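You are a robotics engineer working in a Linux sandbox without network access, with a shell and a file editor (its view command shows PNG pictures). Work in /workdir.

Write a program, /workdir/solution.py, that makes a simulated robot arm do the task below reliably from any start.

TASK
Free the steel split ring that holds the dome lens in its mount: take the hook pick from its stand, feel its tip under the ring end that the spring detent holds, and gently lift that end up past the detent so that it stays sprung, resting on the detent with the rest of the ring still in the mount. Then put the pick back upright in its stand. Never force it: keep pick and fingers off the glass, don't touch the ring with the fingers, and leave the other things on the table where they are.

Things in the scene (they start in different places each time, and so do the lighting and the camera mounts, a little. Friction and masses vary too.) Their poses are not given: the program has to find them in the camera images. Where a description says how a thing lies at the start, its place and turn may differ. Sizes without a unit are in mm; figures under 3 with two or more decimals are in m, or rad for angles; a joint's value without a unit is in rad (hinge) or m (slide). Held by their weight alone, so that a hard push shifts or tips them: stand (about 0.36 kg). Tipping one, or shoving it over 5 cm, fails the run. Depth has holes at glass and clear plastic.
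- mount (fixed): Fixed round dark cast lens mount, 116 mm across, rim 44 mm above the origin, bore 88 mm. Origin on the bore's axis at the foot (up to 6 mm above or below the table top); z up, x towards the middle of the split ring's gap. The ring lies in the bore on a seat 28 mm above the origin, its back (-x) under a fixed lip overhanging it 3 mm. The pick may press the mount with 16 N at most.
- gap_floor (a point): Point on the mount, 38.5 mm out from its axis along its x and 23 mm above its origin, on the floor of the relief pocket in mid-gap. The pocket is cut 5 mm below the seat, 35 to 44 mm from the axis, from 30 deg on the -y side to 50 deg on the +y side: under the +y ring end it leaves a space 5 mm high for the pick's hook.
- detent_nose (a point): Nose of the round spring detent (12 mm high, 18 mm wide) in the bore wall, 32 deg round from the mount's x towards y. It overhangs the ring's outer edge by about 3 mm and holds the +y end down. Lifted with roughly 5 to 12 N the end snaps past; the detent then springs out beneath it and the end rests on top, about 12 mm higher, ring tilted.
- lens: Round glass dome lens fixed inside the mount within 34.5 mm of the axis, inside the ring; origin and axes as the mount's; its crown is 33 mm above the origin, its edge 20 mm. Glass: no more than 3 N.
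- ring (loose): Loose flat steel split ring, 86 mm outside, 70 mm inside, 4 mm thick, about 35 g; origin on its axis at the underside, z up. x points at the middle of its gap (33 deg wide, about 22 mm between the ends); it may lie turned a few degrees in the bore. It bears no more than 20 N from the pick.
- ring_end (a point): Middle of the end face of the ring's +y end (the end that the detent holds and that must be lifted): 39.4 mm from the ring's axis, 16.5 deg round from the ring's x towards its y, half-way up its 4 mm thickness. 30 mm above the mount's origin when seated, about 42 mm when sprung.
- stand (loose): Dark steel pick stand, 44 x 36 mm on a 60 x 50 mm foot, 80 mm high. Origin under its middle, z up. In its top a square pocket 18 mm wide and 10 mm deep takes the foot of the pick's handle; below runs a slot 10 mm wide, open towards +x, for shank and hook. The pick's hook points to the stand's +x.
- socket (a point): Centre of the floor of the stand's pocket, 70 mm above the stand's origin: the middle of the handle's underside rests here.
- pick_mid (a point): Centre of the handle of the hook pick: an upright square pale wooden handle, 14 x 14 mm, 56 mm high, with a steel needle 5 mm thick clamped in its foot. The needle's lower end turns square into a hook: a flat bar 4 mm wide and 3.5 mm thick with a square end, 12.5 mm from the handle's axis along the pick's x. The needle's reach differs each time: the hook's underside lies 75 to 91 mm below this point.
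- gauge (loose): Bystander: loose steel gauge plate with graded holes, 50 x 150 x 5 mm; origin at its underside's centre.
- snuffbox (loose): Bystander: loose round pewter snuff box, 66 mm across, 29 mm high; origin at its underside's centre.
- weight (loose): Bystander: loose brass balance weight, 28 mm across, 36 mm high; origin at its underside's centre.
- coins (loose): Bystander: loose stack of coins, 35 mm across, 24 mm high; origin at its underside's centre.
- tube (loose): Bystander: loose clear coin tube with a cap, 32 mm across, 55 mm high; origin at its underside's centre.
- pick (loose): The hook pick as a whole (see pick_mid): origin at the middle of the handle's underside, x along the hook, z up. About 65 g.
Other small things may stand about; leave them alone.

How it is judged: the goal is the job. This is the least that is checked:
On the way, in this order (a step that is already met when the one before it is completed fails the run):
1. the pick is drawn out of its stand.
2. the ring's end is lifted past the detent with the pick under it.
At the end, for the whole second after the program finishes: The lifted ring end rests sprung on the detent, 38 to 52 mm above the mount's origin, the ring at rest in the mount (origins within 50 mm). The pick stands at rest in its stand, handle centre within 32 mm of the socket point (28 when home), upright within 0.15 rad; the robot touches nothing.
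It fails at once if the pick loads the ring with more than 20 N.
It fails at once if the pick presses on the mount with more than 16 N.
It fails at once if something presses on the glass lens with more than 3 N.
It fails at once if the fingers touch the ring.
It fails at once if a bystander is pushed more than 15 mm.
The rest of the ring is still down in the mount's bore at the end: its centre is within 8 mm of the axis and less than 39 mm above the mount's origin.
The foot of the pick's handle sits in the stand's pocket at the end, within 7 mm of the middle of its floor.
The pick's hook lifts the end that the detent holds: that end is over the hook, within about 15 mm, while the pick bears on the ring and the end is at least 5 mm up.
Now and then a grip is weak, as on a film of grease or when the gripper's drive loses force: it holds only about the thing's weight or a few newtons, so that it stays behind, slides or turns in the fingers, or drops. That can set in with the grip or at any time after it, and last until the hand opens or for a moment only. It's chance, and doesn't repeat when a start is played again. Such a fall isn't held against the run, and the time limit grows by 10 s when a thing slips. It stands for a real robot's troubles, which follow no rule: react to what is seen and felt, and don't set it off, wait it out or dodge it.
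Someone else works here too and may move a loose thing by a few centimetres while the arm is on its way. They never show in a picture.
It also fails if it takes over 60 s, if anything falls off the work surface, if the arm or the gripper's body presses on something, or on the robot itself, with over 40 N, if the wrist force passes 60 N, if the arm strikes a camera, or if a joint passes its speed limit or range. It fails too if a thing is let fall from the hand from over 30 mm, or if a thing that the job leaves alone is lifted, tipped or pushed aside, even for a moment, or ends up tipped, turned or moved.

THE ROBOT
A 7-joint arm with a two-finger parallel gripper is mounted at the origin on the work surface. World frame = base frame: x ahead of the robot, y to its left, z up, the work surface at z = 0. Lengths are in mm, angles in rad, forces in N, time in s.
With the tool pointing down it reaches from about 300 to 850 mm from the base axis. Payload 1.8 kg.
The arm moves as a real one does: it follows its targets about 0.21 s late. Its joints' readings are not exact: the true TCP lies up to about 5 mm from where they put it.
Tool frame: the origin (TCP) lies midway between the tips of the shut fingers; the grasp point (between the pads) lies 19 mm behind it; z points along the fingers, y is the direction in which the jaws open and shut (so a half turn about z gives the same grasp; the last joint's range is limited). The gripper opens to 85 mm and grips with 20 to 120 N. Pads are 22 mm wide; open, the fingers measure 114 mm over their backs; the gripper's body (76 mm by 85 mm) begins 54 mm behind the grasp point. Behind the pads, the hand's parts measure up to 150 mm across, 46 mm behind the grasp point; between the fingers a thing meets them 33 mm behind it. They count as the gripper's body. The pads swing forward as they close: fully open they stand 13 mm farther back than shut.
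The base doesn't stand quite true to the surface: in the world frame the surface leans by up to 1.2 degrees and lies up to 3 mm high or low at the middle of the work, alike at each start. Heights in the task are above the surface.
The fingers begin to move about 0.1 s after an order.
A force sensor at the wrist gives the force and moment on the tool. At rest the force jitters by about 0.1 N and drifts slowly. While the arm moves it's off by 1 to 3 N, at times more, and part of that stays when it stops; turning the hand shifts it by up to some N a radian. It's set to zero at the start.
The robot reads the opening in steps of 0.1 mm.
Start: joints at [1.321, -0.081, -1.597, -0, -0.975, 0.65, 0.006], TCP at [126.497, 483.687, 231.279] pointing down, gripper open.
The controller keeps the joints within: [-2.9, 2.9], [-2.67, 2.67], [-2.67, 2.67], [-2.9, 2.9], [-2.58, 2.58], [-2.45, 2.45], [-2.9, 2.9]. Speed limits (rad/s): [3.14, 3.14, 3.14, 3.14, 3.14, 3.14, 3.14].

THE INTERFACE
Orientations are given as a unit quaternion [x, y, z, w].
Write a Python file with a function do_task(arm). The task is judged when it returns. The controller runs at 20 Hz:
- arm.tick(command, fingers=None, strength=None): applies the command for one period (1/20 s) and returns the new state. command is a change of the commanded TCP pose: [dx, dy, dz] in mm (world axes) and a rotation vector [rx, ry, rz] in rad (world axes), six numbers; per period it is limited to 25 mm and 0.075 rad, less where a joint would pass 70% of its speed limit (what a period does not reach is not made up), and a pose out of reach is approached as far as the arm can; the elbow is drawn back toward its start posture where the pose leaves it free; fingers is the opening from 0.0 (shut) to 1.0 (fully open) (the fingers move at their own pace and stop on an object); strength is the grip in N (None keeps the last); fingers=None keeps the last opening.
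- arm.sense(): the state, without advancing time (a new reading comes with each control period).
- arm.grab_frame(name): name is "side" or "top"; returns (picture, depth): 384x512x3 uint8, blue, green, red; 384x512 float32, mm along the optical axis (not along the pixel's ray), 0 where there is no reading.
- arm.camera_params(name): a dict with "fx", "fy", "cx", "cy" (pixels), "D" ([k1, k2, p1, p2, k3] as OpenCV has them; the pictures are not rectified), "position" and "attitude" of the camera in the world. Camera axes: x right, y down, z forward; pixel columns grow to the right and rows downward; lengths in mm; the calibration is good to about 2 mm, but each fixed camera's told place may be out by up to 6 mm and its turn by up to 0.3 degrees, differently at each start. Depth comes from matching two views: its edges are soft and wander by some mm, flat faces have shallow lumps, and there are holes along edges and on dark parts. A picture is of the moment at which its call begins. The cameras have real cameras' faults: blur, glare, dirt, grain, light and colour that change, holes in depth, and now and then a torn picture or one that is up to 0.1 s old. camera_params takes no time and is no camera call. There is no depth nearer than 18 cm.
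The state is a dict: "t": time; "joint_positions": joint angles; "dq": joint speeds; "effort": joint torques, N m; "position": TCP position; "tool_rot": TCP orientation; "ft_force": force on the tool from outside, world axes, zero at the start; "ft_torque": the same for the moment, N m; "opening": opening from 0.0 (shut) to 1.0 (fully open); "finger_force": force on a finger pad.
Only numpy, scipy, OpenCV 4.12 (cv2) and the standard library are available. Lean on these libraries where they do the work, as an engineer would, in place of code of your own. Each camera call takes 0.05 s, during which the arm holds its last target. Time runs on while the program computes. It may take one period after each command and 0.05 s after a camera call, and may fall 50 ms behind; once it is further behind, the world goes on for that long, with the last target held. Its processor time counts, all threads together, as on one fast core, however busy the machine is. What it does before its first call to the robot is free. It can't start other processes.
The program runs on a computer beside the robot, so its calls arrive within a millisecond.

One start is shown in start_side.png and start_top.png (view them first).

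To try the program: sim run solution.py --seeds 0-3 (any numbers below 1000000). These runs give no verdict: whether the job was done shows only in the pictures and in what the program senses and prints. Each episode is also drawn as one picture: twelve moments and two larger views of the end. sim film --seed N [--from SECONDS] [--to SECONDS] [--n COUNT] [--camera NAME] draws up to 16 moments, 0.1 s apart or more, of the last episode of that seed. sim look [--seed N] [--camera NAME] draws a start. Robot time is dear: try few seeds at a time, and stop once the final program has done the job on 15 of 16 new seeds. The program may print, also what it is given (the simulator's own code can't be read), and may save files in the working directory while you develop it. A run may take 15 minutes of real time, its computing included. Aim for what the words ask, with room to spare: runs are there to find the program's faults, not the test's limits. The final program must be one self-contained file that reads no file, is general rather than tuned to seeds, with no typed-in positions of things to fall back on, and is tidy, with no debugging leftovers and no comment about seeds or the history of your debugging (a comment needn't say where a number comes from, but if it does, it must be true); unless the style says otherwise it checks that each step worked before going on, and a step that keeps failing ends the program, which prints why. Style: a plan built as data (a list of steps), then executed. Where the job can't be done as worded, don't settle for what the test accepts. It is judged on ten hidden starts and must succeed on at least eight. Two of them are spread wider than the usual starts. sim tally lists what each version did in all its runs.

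View /workdir/start_side.png

View /workdir/start_top.png

```bash
cd /workdir; ls -la; sim --help; sim run --help; sim look --help; sim film --help; nproc; python3 -V
```

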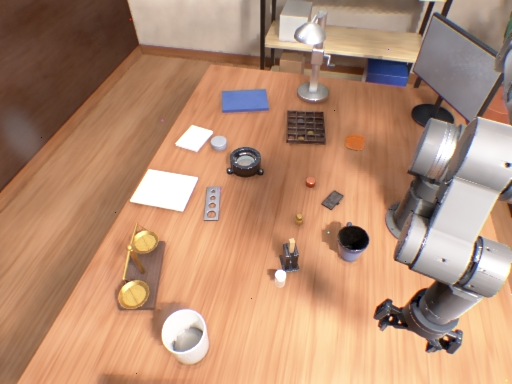

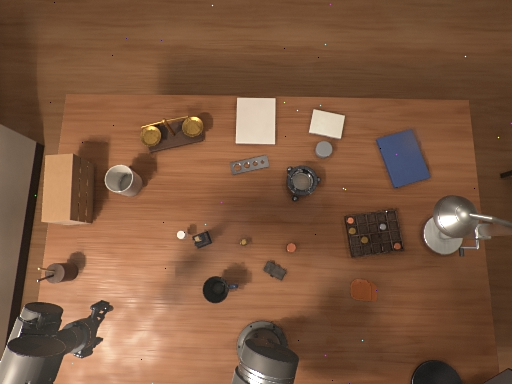

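```text
total 496
drwxr-xr-x  3 agent agent   4096 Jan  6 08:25 .
drwxr-xr-x 23 root  root    4096 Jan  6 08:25 ..
drwxr-xr-x  2 agent agent   4096 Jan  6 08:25 pics
-rw-r--r--  1 agent agent 256837 Jan  1  1970 start_side.png
-rw-r--r--  1 agent agent 235769 Jan  1  1970 start_top.png
usage: sim [-h] {run,look,film,tally} ...

positional arguments:
  {run,look,film,tally}

options:
  -h, --help            show this help message and exit
usage: sim run [-h] [--seeds SEEDS] [--film] program

positional arguments:
  program

options:
  -h, --help     show this help message and exit
  --seeds SEEDS
  --film
usage: sim look [-h] [--seed SEED] [--camera CAMERA]

options:
  -h, --help       show this help message and exit
  --seed SEED
  --camera CAMERA
usage: sim film [-h] [--seed SEED] [--from START] [--to STOP] [--n N]
                [--camera CAMERA]

options:
  -h, --help       show this help message and exit
  --seed SEED
  --from START
  --to STOP
  --n N
  --camera CAMERA
4
Python 3.13.15
```

```bash
cd /workdir; mkdir -p dev; cat > dev/cap.py <<'E'
import numpy as np, pickle, time, os
def do_task(arm):
    s=arm.sense(); print(s)
    d={'state':s}
    for n in ('side','top'):
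        d[n+'_p']=arm.camera_params(n); print(d[n+'_p'])
        d[n]=[]
    for i in range(8):
        for n in ('side','top'):
            d[n].append(arm.grab_frame(n))
    print(arm.sense()['t'])
    k=len([f for f in os.listdir('/workdir/dev') if f.startswith('cap_')])
    pickle.dump(d,open('/workdir/dev/cap_%d_%d.pkl'%(k,int(abs(d['top_p']['position'][0])*1000)),'wb'))
E
time sim run dev/cap.py --seeds 0-3; ls dev pics; python3 -c "import matplotlib; print(matplotlib.__version__)"
```

```text
seed 0: ran (2.1 s)
  peaks (forces smoothed over 0.04 s; joint_speed as a share of its limit): {'wrist_N': 0.84, 'joint_speed': 0.01}
  printed:
    {'t': 0.0, 'joint_positions': array([ 1.32124410e+00, -7.56659843e-02, -1.60903467e+00,  1.35662876e-03,
           -9.77243121e-01,  6.50280334e-01,  6.20974262e-03]), 'dq': array([-0.00406088,  0.01885491, -0.03519998,  0.00453855, -0.00877974,
            0.01307307,  0.00036088]), 'effort': array([-3.31819254e-01, -3.42623509e+01,  3.68843960e+01, -1.79815766e+00,
            2.06162785e+00,  8.26523977e-02,  5.81176254e-03]), 'position': array([124.36225485, 477.80630255, 222.12711687]), 'tool_rot': array([ 0.79145551,  0.61115023, -0.00801842,  0.00541098]), 'ft_force': array([0., 0., 0.]), 'ft_torque': array([-0.00393194, -0.00254333, -0.00591427]), 'finger_force': 0.0, 'opening': 0.9995550351288056}
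    {'fx': 345.81600000000003, 'fy': 345.464, 'cx': 257.164, 'cy': 192.316, 'D': array([-5.334e-02,  6.130e-02,  9.000e-05,  2.300e-04, -2.032e-02]), 'position': array([379.25259672, 764.55668189, 934.88820467]), 'attitude': array([-0.11802202,  0.92822645, -0.35122578,  0.03327037])}
    {'fx': 314.83200000000005, 'fy': 314.44800000000004, 'cx': 253.036, 'cy': 193.50799999999998, 'D': array([-0.05248,  0.06424,  0.00052,  0.00041, -0.0226 ]), 'position': array([ 350.21368126,   17.48509044, 1204.92696948]), 'attitude': array([-0.70164837,  0.70739655, -0.0570884 ,  0.06340819])}
    0.8
seed 1: ran (2.1 s)
  peaks (forces smoothed over 0.04 s; joint_speed as a share of its limit): {'wrist_N': 0.84, 'joint_speed': 0.01}
  printed:
    {'t': 0.0, 'joint_positions': array([ 1.32125017e+00, -7.56604209e-02, -1.60904314e+00,  1.35058610e-03,
           -9.77241406e-01,  6.50296391e-01,  6.19774357e-03]), 'dq': array([-0.00359416,  0.02004023, -0.02911064,  0.00729967, -0.0083791 ,
            0.0106504 ,  0.00127528]), 'effort': array([-3.30975821e-01, -3.42560750e+01,  3.68874131e+01, -1.79068685e+00,
            2.06721838e+00,  8.50628002e-02,  5.71349812e-03]), 'position': array([124.35978649, 477.79803851, 222.12031511]), 'tool_rot': array([ 0.79144997,  0.61115718, -0.00802775,  0.00542207]), 'ft_force': array([0., 0., 0.]), 'ft_torque': array([ 0.00583626, -0.01335309,  0.00395065]), 'finger_force': 0.0, 'opening': 0.9995550351288056}
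    {'fx': 345.81600000000003, 'fy': 345.464, 'cx': 257.164, 'cy': 192.316, 'D': array([-5.334e-02,  6.130e-02,  9.000e-05,  2.300e-04, -2.032e-02]), 'position': array([378.96656996, 778.72020473, 949.47267818]), 'attitude': array([-0.09637403,  0.93184256, -0.34759183,  0.03951457])}
    {'fx': 314.83200000000005, 'fy': 314.44800000000004, 'cx': 253.036, 'cy': 193.50799999999998, 'D': array([-0.05248,  0.06424,  0.00052,  0.00041, -0.0226 ]), 'position': array([ 332.92304107,   27.81577535, 1226.28226301]), 'attitude': array([-0.6967039 ,  0.71174114, -0.05824989,  0.06808218])}
    0.8
seed 2: ran (2.15 s, 0.05 s of it while the program computed)
  peaks (forces smoothed over 0.04 s; joint_speed as a share of its limit): {'wrist_N': 0.84, 'joint_speed': 0.01}
  printed:
    {'t': 0.0, 'joint_positions': array([ 1.32125835e+00, -7.56602131e-02, -1.60903924e+00,  1.35606265e-03,
           -9.77248011e-01,  6.50301262e-01,  6.20178928e-03]), 'dq': array([ 0.00112041,  0.02131367, -0.03064396,  0.00221171, -0.0087731 ,
            0.00902185,  0.00028868]), 'effort': array([-3.31932475e-01, -3.42618356e+01,  3.68780332e+01, -1.79822612e+00,
            2.06334721e+00,  8.30783371e-02, -9.76664238e-04]), 'position': array([124.35285162, 477.7968733 , 222.1216999 ]), 'tool_rot': array([ 0.7914486 ,  0.6111589 , -0.00803246,  0.00542236]), 'ft_force': array([0., 0., 0.]), 'ft_torque': array([ 0.00146984,  0.00766826, -0.00417642]), 'finger_force': 0.0, 'opening': 0.9995550351288056}
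    {'fx': 345.81600000000003, 'fy': 345.464, 'cx': 257.164, 'cy': 192.316, 'D': array([-5.334e-02,  6.130e-02,  9.000e-05,  2.300e-04, -2.032e-02]), 'position': array([375.46138148, 782.40286435, 971.30946608]), 'attitude': array([-0.11766644,  0.92896794, -0.3486988 ,  0.03977847])}
    {'fx': 314.83200000000005, 'fy': 314.44800000000004, 'cx': 253.036, 'cy': 193.50799999999998, 'D': array([-0.05248,  0.06424,  0.00052,  0.00041, -0.0226 ]), 'position': array([ 344.40674792,   44.71009295, 1231.66833368]), 'attitude': array([ 0.7100206 , -0.6987395 ,  0.06679857, -0.05631885])}
    0.8
seed 3: ran (2.15 s, 0.05 s of it while the program computed)
  peaks (forces smoothed over 0.04 s; joint_speed as a share of its limit): {'wrist_N': 0.84, 'joint_speed': 0.01}
  printed:
    {'t': 0.0, 'joint_positions': array([ 1.32125246e+00, -7.56613054e-02, -1.60904530e+00,  1.35537277e-03,
           -9.77233236e-01,  6.50293193e-01,  6.20370352e-03]), 'dq': array([-0.00054561,  0.02194359, -0.03318654,  0.00295484, -0.01031941,
            0.00628574, -0.00012754]), 'effort': array([-3.25560755e-01, -3.42591556e+01,  3.68813098e+01, -1.80395764e+00,
            2.06318405e+00,  8.67210531e-02,  7.02331468e-03]), 'position': array([124.35760286, 477.80251903, 222.12010867]), 'tool_rot': array([ 0.79145106,  0.61115584, -0.00802522,  0.00541711]), 'ft_force': array([0., 0., 0.]), 'ft_torque': array([-0.00388428, -0.00539985, -0.00825732]), 'finger_force': 0.0, 'opening': 0.9995550351288056}
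    {'fx': 345.81600000000003, 'fy': 345.464, 'cx': 257.164, 'cy': 192.316, 'D': array([-5.334e-02,  6.130e-02,  9.000e-05,  2.300e-04, -2.032e-02]), 'position': array([358.80853344, 788.40036112, 936.06342617]), 'attitude': array([-0.11208445,  0.92344462, -0.3651672 ,  0.03660638])}
    {'fx': 314.83200000000005, 'fy': 314.44800000000004, 'cx': 253.036, 'cy': 193.50799999999998, 'D': array([-0.05248,  0.06424,  0.00052,  0.00041, -0.0226 ]), 'position': array([ 357.44406666,   27.90330608, 1232.25467164]), 'attitude': array([ 0.71284765, -0.69753489,  0.04391801, -0.05800449])}
    0.8
4 run
dev:
cap.py
cap_0_344406.pkl
cap_1_357444.pkl
cap_2_350213.pkl
cap_3_332923.pkl

pics:

real	0m10.877s
user	0m0.030s
sys	0m0.000s
Traceback (most recent call last):
  File "<string>", line 1, in <module>
    import matplotlib; print(matplotlib.__version__)
    ^^^^^^^^^^^^^^^^^
ModuleNotFoundError: No module named 'matplotlib'
```

```bash
cd /workdir; cat > dev/v.py <<'E'
import numpy as np, cv2, pickle, glob
from scipy.spatial.transform import Rotation as R
fs=sorted(glob.glob('dev/cap_*.pkl'))
rows=[]
for f in fs:
    d=pickle.load(open(f,'rb'))
    r=[]
    for n in ('side','top'):
        im=np.median([x[0] for x in d[n]],0).astype(np.uint8)
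        r.append(im)
    rows.append(np.hstack(r))
cv2.imwrite('dev/a.png',np.vstack(rows))
E
python3 dev/v.py; sim look --seed 0; sim look --seed 0 --camera foo; ls -R pics . | head -40
```

View /workdir/dev/a.png

```text
picture: /workdir/pics/look_1.png
.:
dev
pics
start_side.png
start_top.png

./dev:
a.png
cap.py
cap_0_344406.pkl
cap_1_357444.pkl
cap_2_350213.pkl
cap_3_332923.pkl
v.py

./pics:
look_1.png

pics:
look_1.png
refused: cameras: side, top
```

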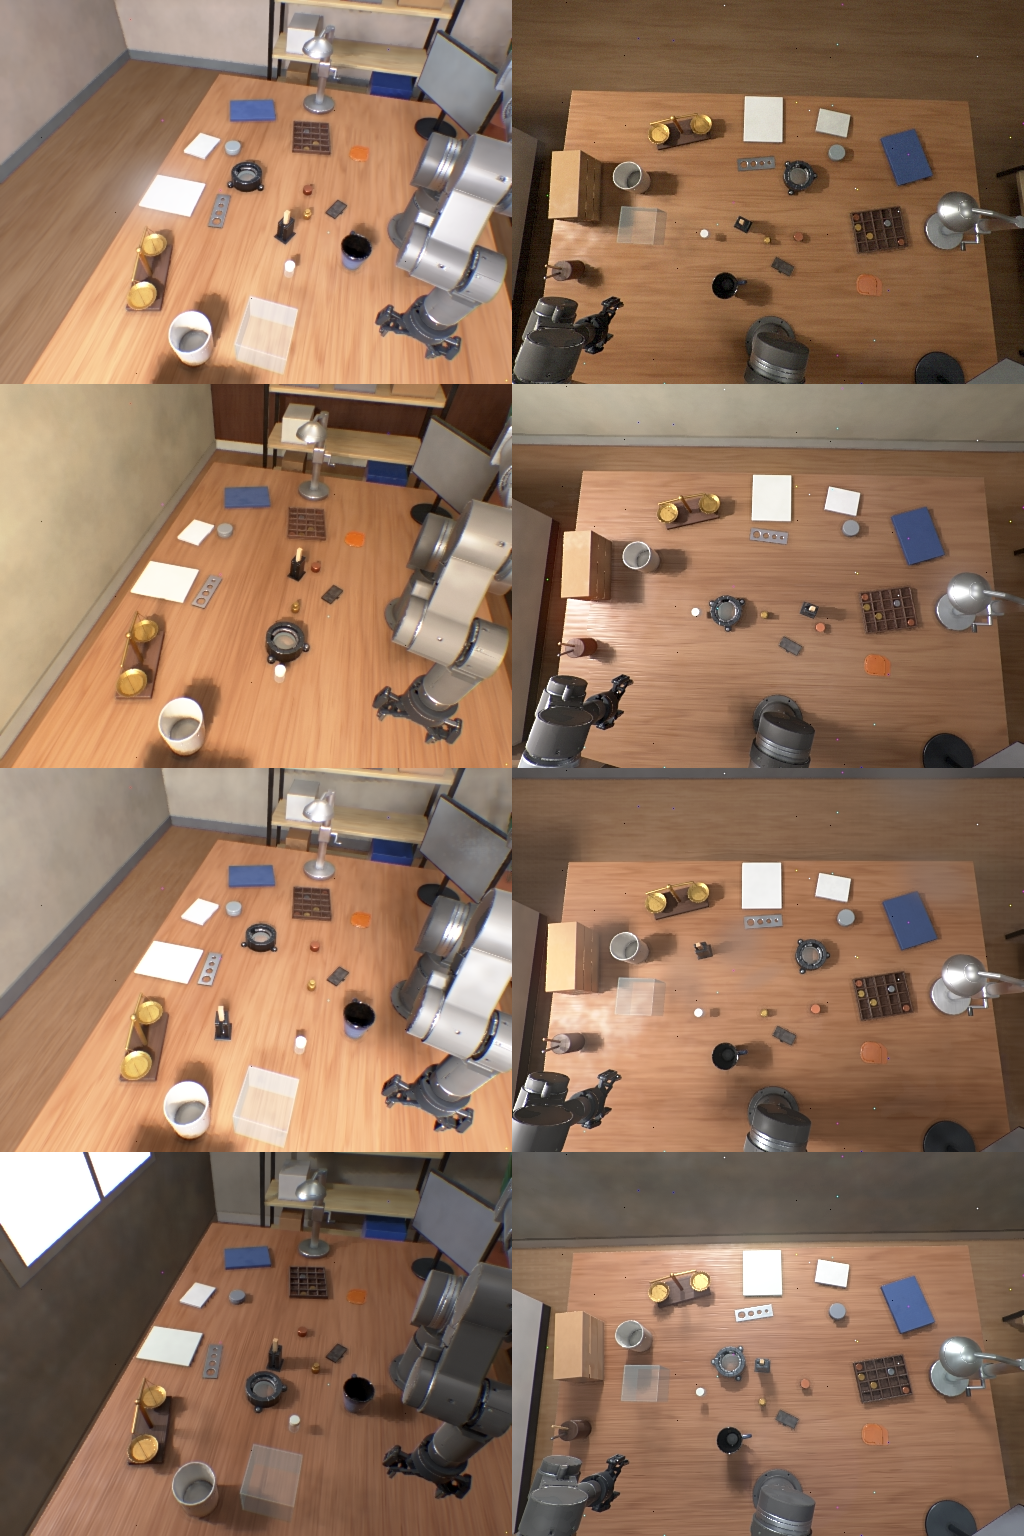

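```bash
cd /workdir; cat > dev/lib.py <<'E'
import numpy as np, cv2, pickle, glob
from scipy.spatial.transform import Rotation as R
def K(p): return np.array([[p['fx'],0,p['cx']],[0,p['fy'],p['cy']],[0,0,1.]])
def proj(p,X):
    X=np.asarray(X,float); c=(X-p['position'])@R.from_quat(p['attitude']).as_matrix()
    x=c[...,0]/c[...,2]; y=c[...,1]/c[...,2]; k1,k2,p1,p2,k3=p['D']; r=x*x+y*y; f=1+r*(k1+r*(k2+r*k3))
    return np.stack([p['fx']*(x*f+2*p1*x*y+p2*(r+2*x*x))+p['cx'],p['fy']*(y*f+p1*(r+2*y*y)+2*p2*x*y)+p['cy']],-1)
def cloud(p,D):
    u,v=np.meshgrid(np.arange(512.),np.arange(384.))
    n=cv2.undistortPoints(np.stack([u,v],-1).reshape(-1,1,2),K(p),p['D']).reshape(384,512,2)
    c=np.dstack([n,np.ones((384,512))])*D[...,None]
    return c@R.from_quat(p['attitude']).as_matrix().T+p['position']
def fuse(fr):
    im=np.median([x[0] for x in fr],0)
    D=np.array([x[1] for x in fr]); D[D==0]=np.nan
    import warnings
    with warnings.catch_warnings():
        warnings.simplefilter('ignore'); D=np.nanmedian(D,0)
    return im,D
E
cat > dev/v2.py <<'E'
from lib import *
fs=sorted(glob.glob('cap_*.pkl'))
loc=[((246,176),(285,226),(287,177),(231,224)),((287,257),(297,182),(214,227),(297,225)),((261,169),(222,255),(300,187),(191,181)),((266,239),(275,203),(217,210),(251,213))]
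rows=[];rows2=[]
for f,l in zip(fs,loc):
    d=pickle.load(open(f,'rb')); r=[];r2=[]
    for n,(u,v) in zip(('side','side','top','top'),l):
        im,D=fuse(d[n]); P=cloud(d[n+'_p'],D)
        w=30
        c=(255*(im[v-w:v+w,u-w:u+w]/255)**.7).astype(np.uint8)
        r.append(cv2.resize(c,None,fx=6,fy=6,interpolation=cv2.INTER_CUBIC))
        z=P[v-w:v+w,u-w:u+w,2]
        print(n,np.nanmedian(P[v-3:v+3,u-3:u+3].reshape(-1,3),0),np.nanmax(z),np.nanmedian(z))
        c=cv2.applyColorMap(np.clip((np.nan_to_num(z)+15)/(80 if len(r)%2 else 160)*255,0,255).astype(np.uint8),cv2.COLORMAP_TURBO); c[np.isnan(z)]=0
        r2.append(cv2.resize(c,None,fx=6,fy=6,interpolation=cv2.INTER_NEAREST))
    rows.append(np.hstack(r));rows2.append(np.hstack(r2))
cv2.imwrite('a.png',np.vstack(rows));cv2.imwrite('b.png',np.vstack(rows2))
E
cd dev; python3 v2.py
```

View /workdir/dev/a.png

View /workdir/dev/b.png

View /workdir/pics/look_1.png

```text
side [nan nan nan] 49.068970039588294 -4.686856835220624
side [443.17579868 129.86269315  68.51065351] 116.1110163389975 -2.2288448541786465
top [nan nan nan] 44.0165335235522 -6.7954160544329625
top [434.20699097 109.09366052  79.3786893 ] 114.3028573281988 -4.185989845189852
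side [nan nan nan] 61.79984390925654 5.507276489116919
side [413.82615928 -96.52855503  60.39184448] 115.27753934105044 1.7697836924841113
top [nan nan nan] 60.048929672526356 1.5632201861477597
top [ 412.71413775 -108.3284437    81.00593087] 119.11707726227473 -1.5242701342608598
side [nan nan nan] 31.258104516927915 -13.34370684434839
side [590.07334631 273.91613306  63.2937954 ] 113.07252228698712 -8.433730034028201
top [nan nan nan] 40.70224334259001 -1.463112103848971
top [591.52577727 254.20719182  85.4962716 ] 123.23542058104863 2.7839921610421925
side [nan nan nan] 56.5702067415117 0.5558490282299999
side [478.43181539  61.92341311  67.19684807] 115.7678602862079 -1.8481742192403203
top [nan nan nan] 80.20427624453691 2.9354209317662026
top [469.62768706  52.11658129  75.91391714] 115.17556842480712 0.31174268637619207
/workdir/dev/v2.py:13: RuntimeWarning: All-NaN slice encountered
  print(n,np.nanmedian(P[v-3:v+3,u-3:u+3].reshape(-1,3),0),np.nanmax(z),np.nanmedian(z))
/workdir/dev/v2.py:13: RuntimeWarning: All-NaN slice encountered
  print(n,np.nanmedian(P[v-3:v+3,u-3:u+3].reshape(-1,3),0),np.nanmax(z),np.nanmedian(z))
/workdir/dev/v2.py:13: RuntimeWarning: All-NaN slice encountered
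  print(n,np.nanmedian(P[v-3:v+3,u-3:u+3].reshape(-1,3),0),np.nanmax(z),np.nanmedian(z))
/workdir/dev/v2.py:13: RuntimeWarning: All-NaN slice encountered
  print(n,np.nanmedian(P[v-3:v+3,u-3:u+3].reshape(-1,3),0),np.nanmax(z),np.nanmedian(z))
/workdir/dev/v2.py:13: RuntimeWarning: All-NaN slice encountered
  print(n,np.nanmedian(P[v-3:v+3,u-3:u+3].reshape(-1,3),0),np.nanmax(z),np.nanmedian(z))
/workdir/dev/v2.py:13: RuntimeWarning: All-NaN slice encountered
  print(n,np.nanmedian(P[v-3:v+3,u-3:u+3].reshape(-1,3),0),np.nanmax(z),np.nanmedian(z))
/workdir/dev/v2.py:13: RuntimeWarning: All-NaN slice encountered
  print(n,np.nanmedian(P[v-3:v+3,u-3:u+3].reshape(-1,3),0),np.nanmax(z),np.nanmedian(z))
/workdir/dev/v2.py:13: RuntimeWarning: All-NaN slice encountered
  print(n,np.nanmedian(P[v-3:v+3,u-3:u+3].reshape(-1,3),0),np.nanmax(z),np.nanmedian(z))
```

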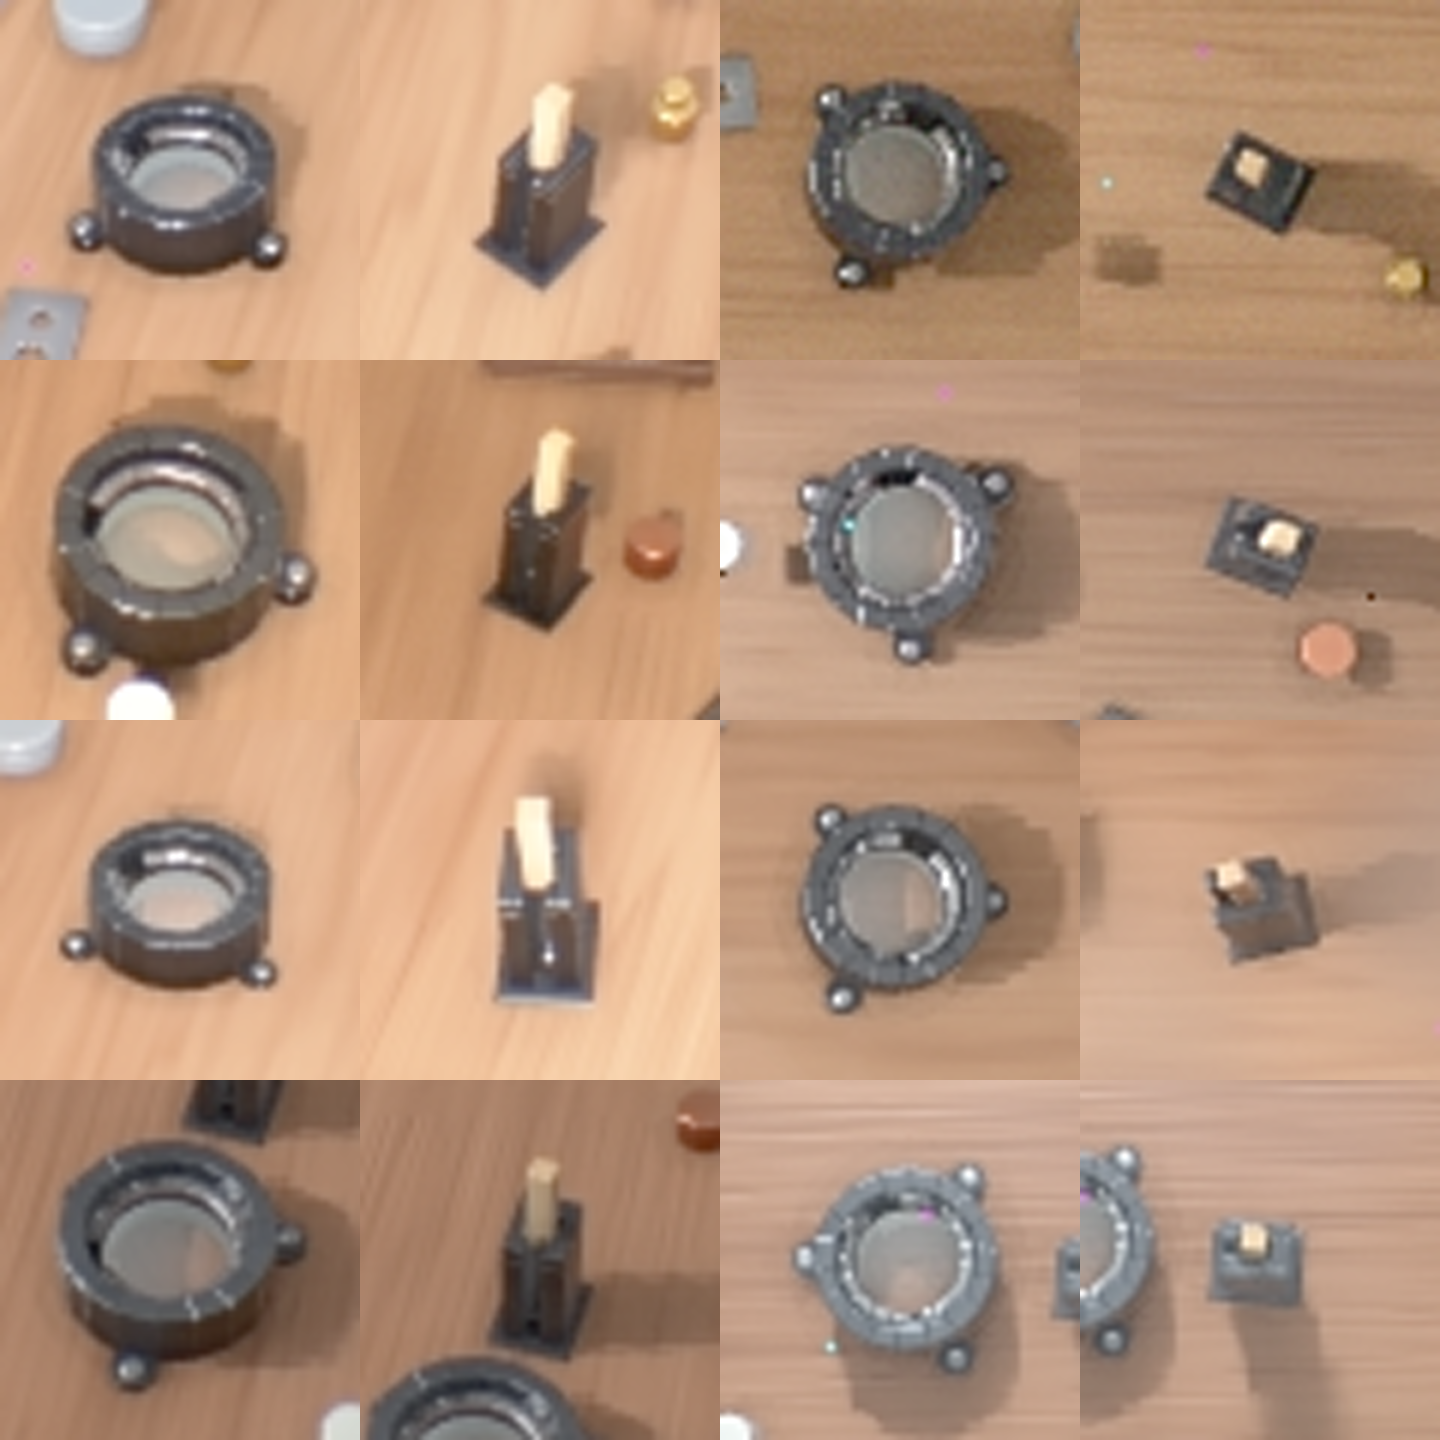

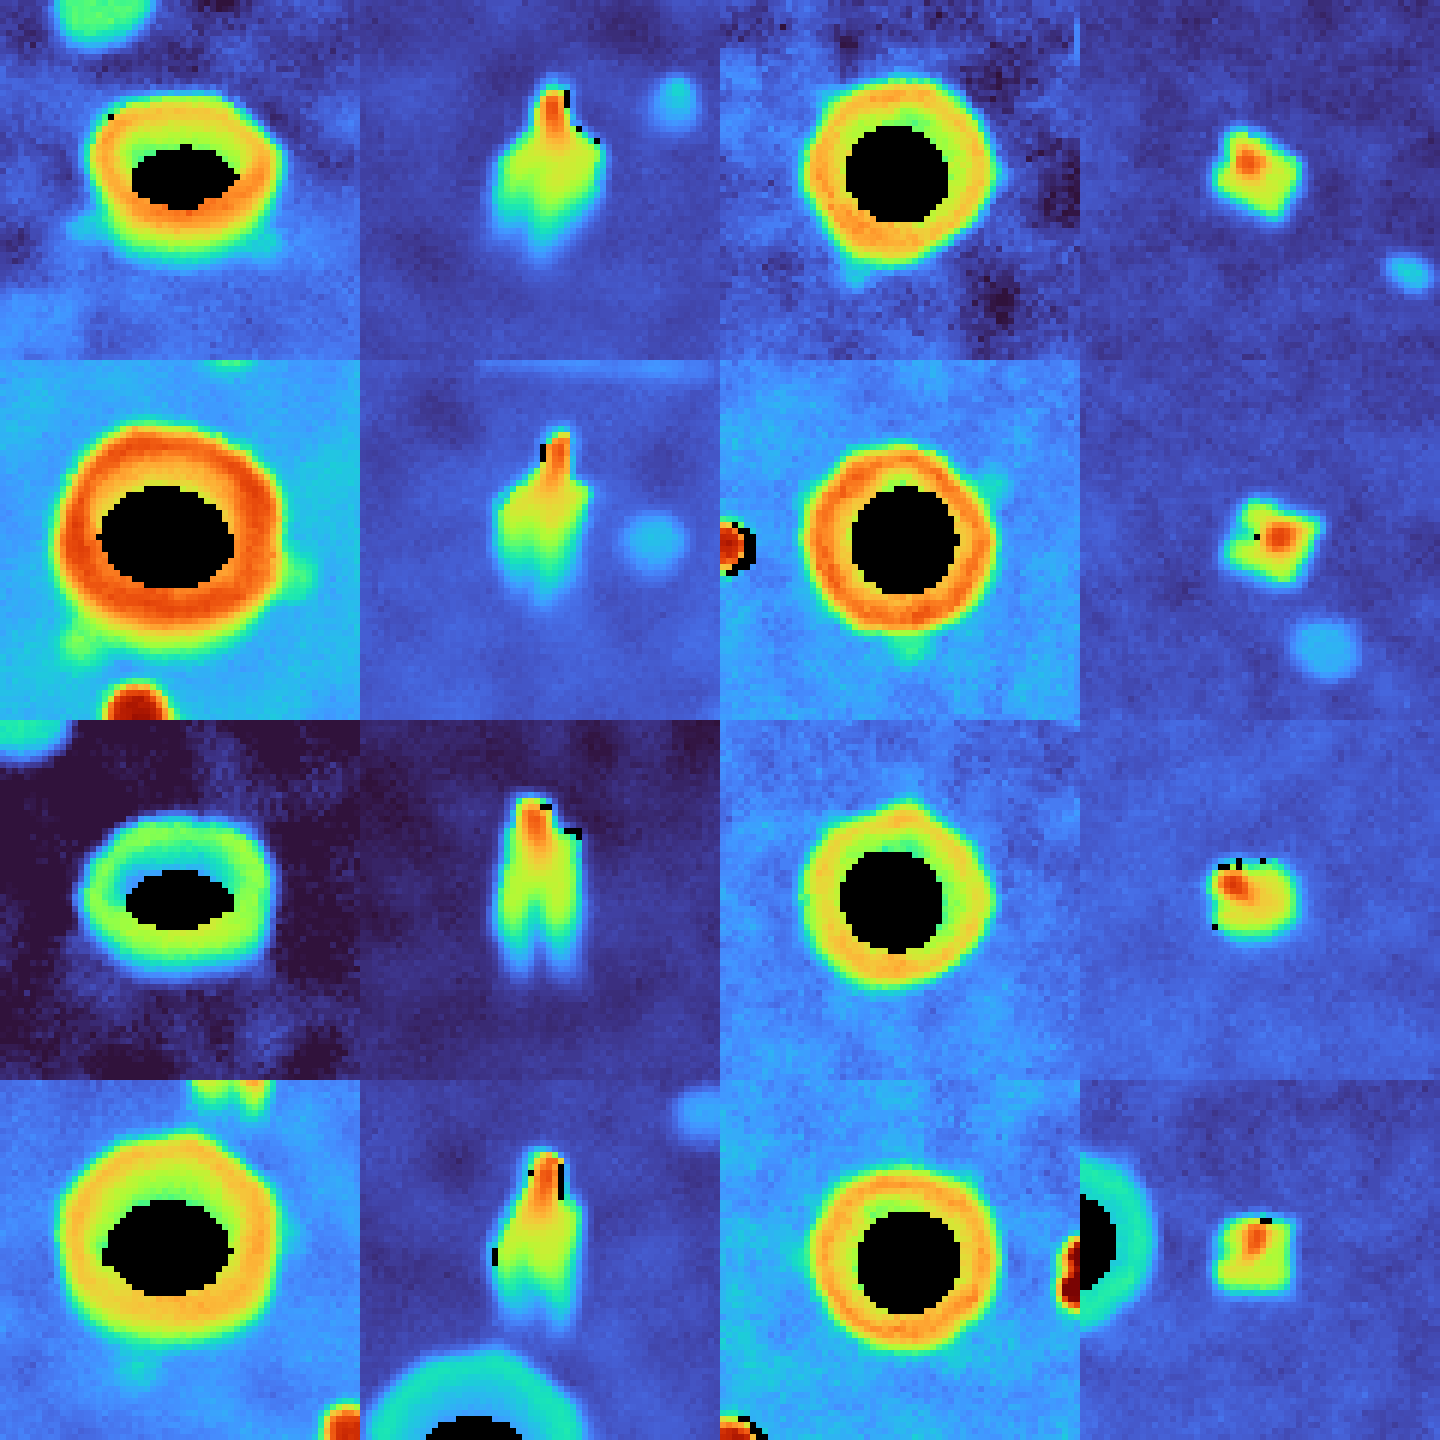

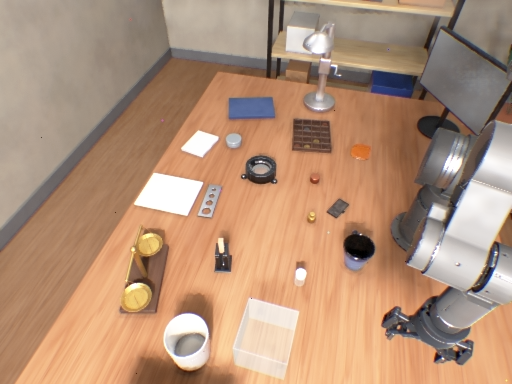

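```bash
cd /workdir; rm dev/cap_*.pkl; cat > dev/cap.py <<'E'
import numpy as np, pickle
def do_task(arm):
    d={}
    for n in ('side','top'):
        d[n+'_p']=arm.camera_params(n); d[n]=[]
    for i in range(6):
        for n in ('side','top'):
            d[n].append(arm.grab_frame(n))
    k=int(abs(d['top_p']['position'][0])*1000); print(k)
    pickle.dump(d,open('/workdir/dev/raw_%d.pkl'%k,'wb'))
E
sim run dev/cap.py --seeds 0-19 > dev/o.txt; python3 - <<'E'
import re,os
t=open('dev/o.txt').read()
for s,k in re.findall(r'seed (\d+):.*?printed:\s+(\d+)',t,re.S): os.rename(f'dev/raw_{k}.pkl',f'dev/cap_{int(s):02d}.pkl')
E
cd dev; cat > v.py <<'E'
from lib import *
T=[]
for f in sorted(glob.glob('cap_*.pkl')):
    d=pickle.load(open(f,'rb')); im,D=fuse(d['top']); T.append(im[70:330,100:420].astype(np.uint8))
cv2.imwrite('a.png',np.vstack([np.hstack(T[i:i+5]) for i in range(0,20,5)]))
E
python3 v.py
```

View /workdir/dev/a.png

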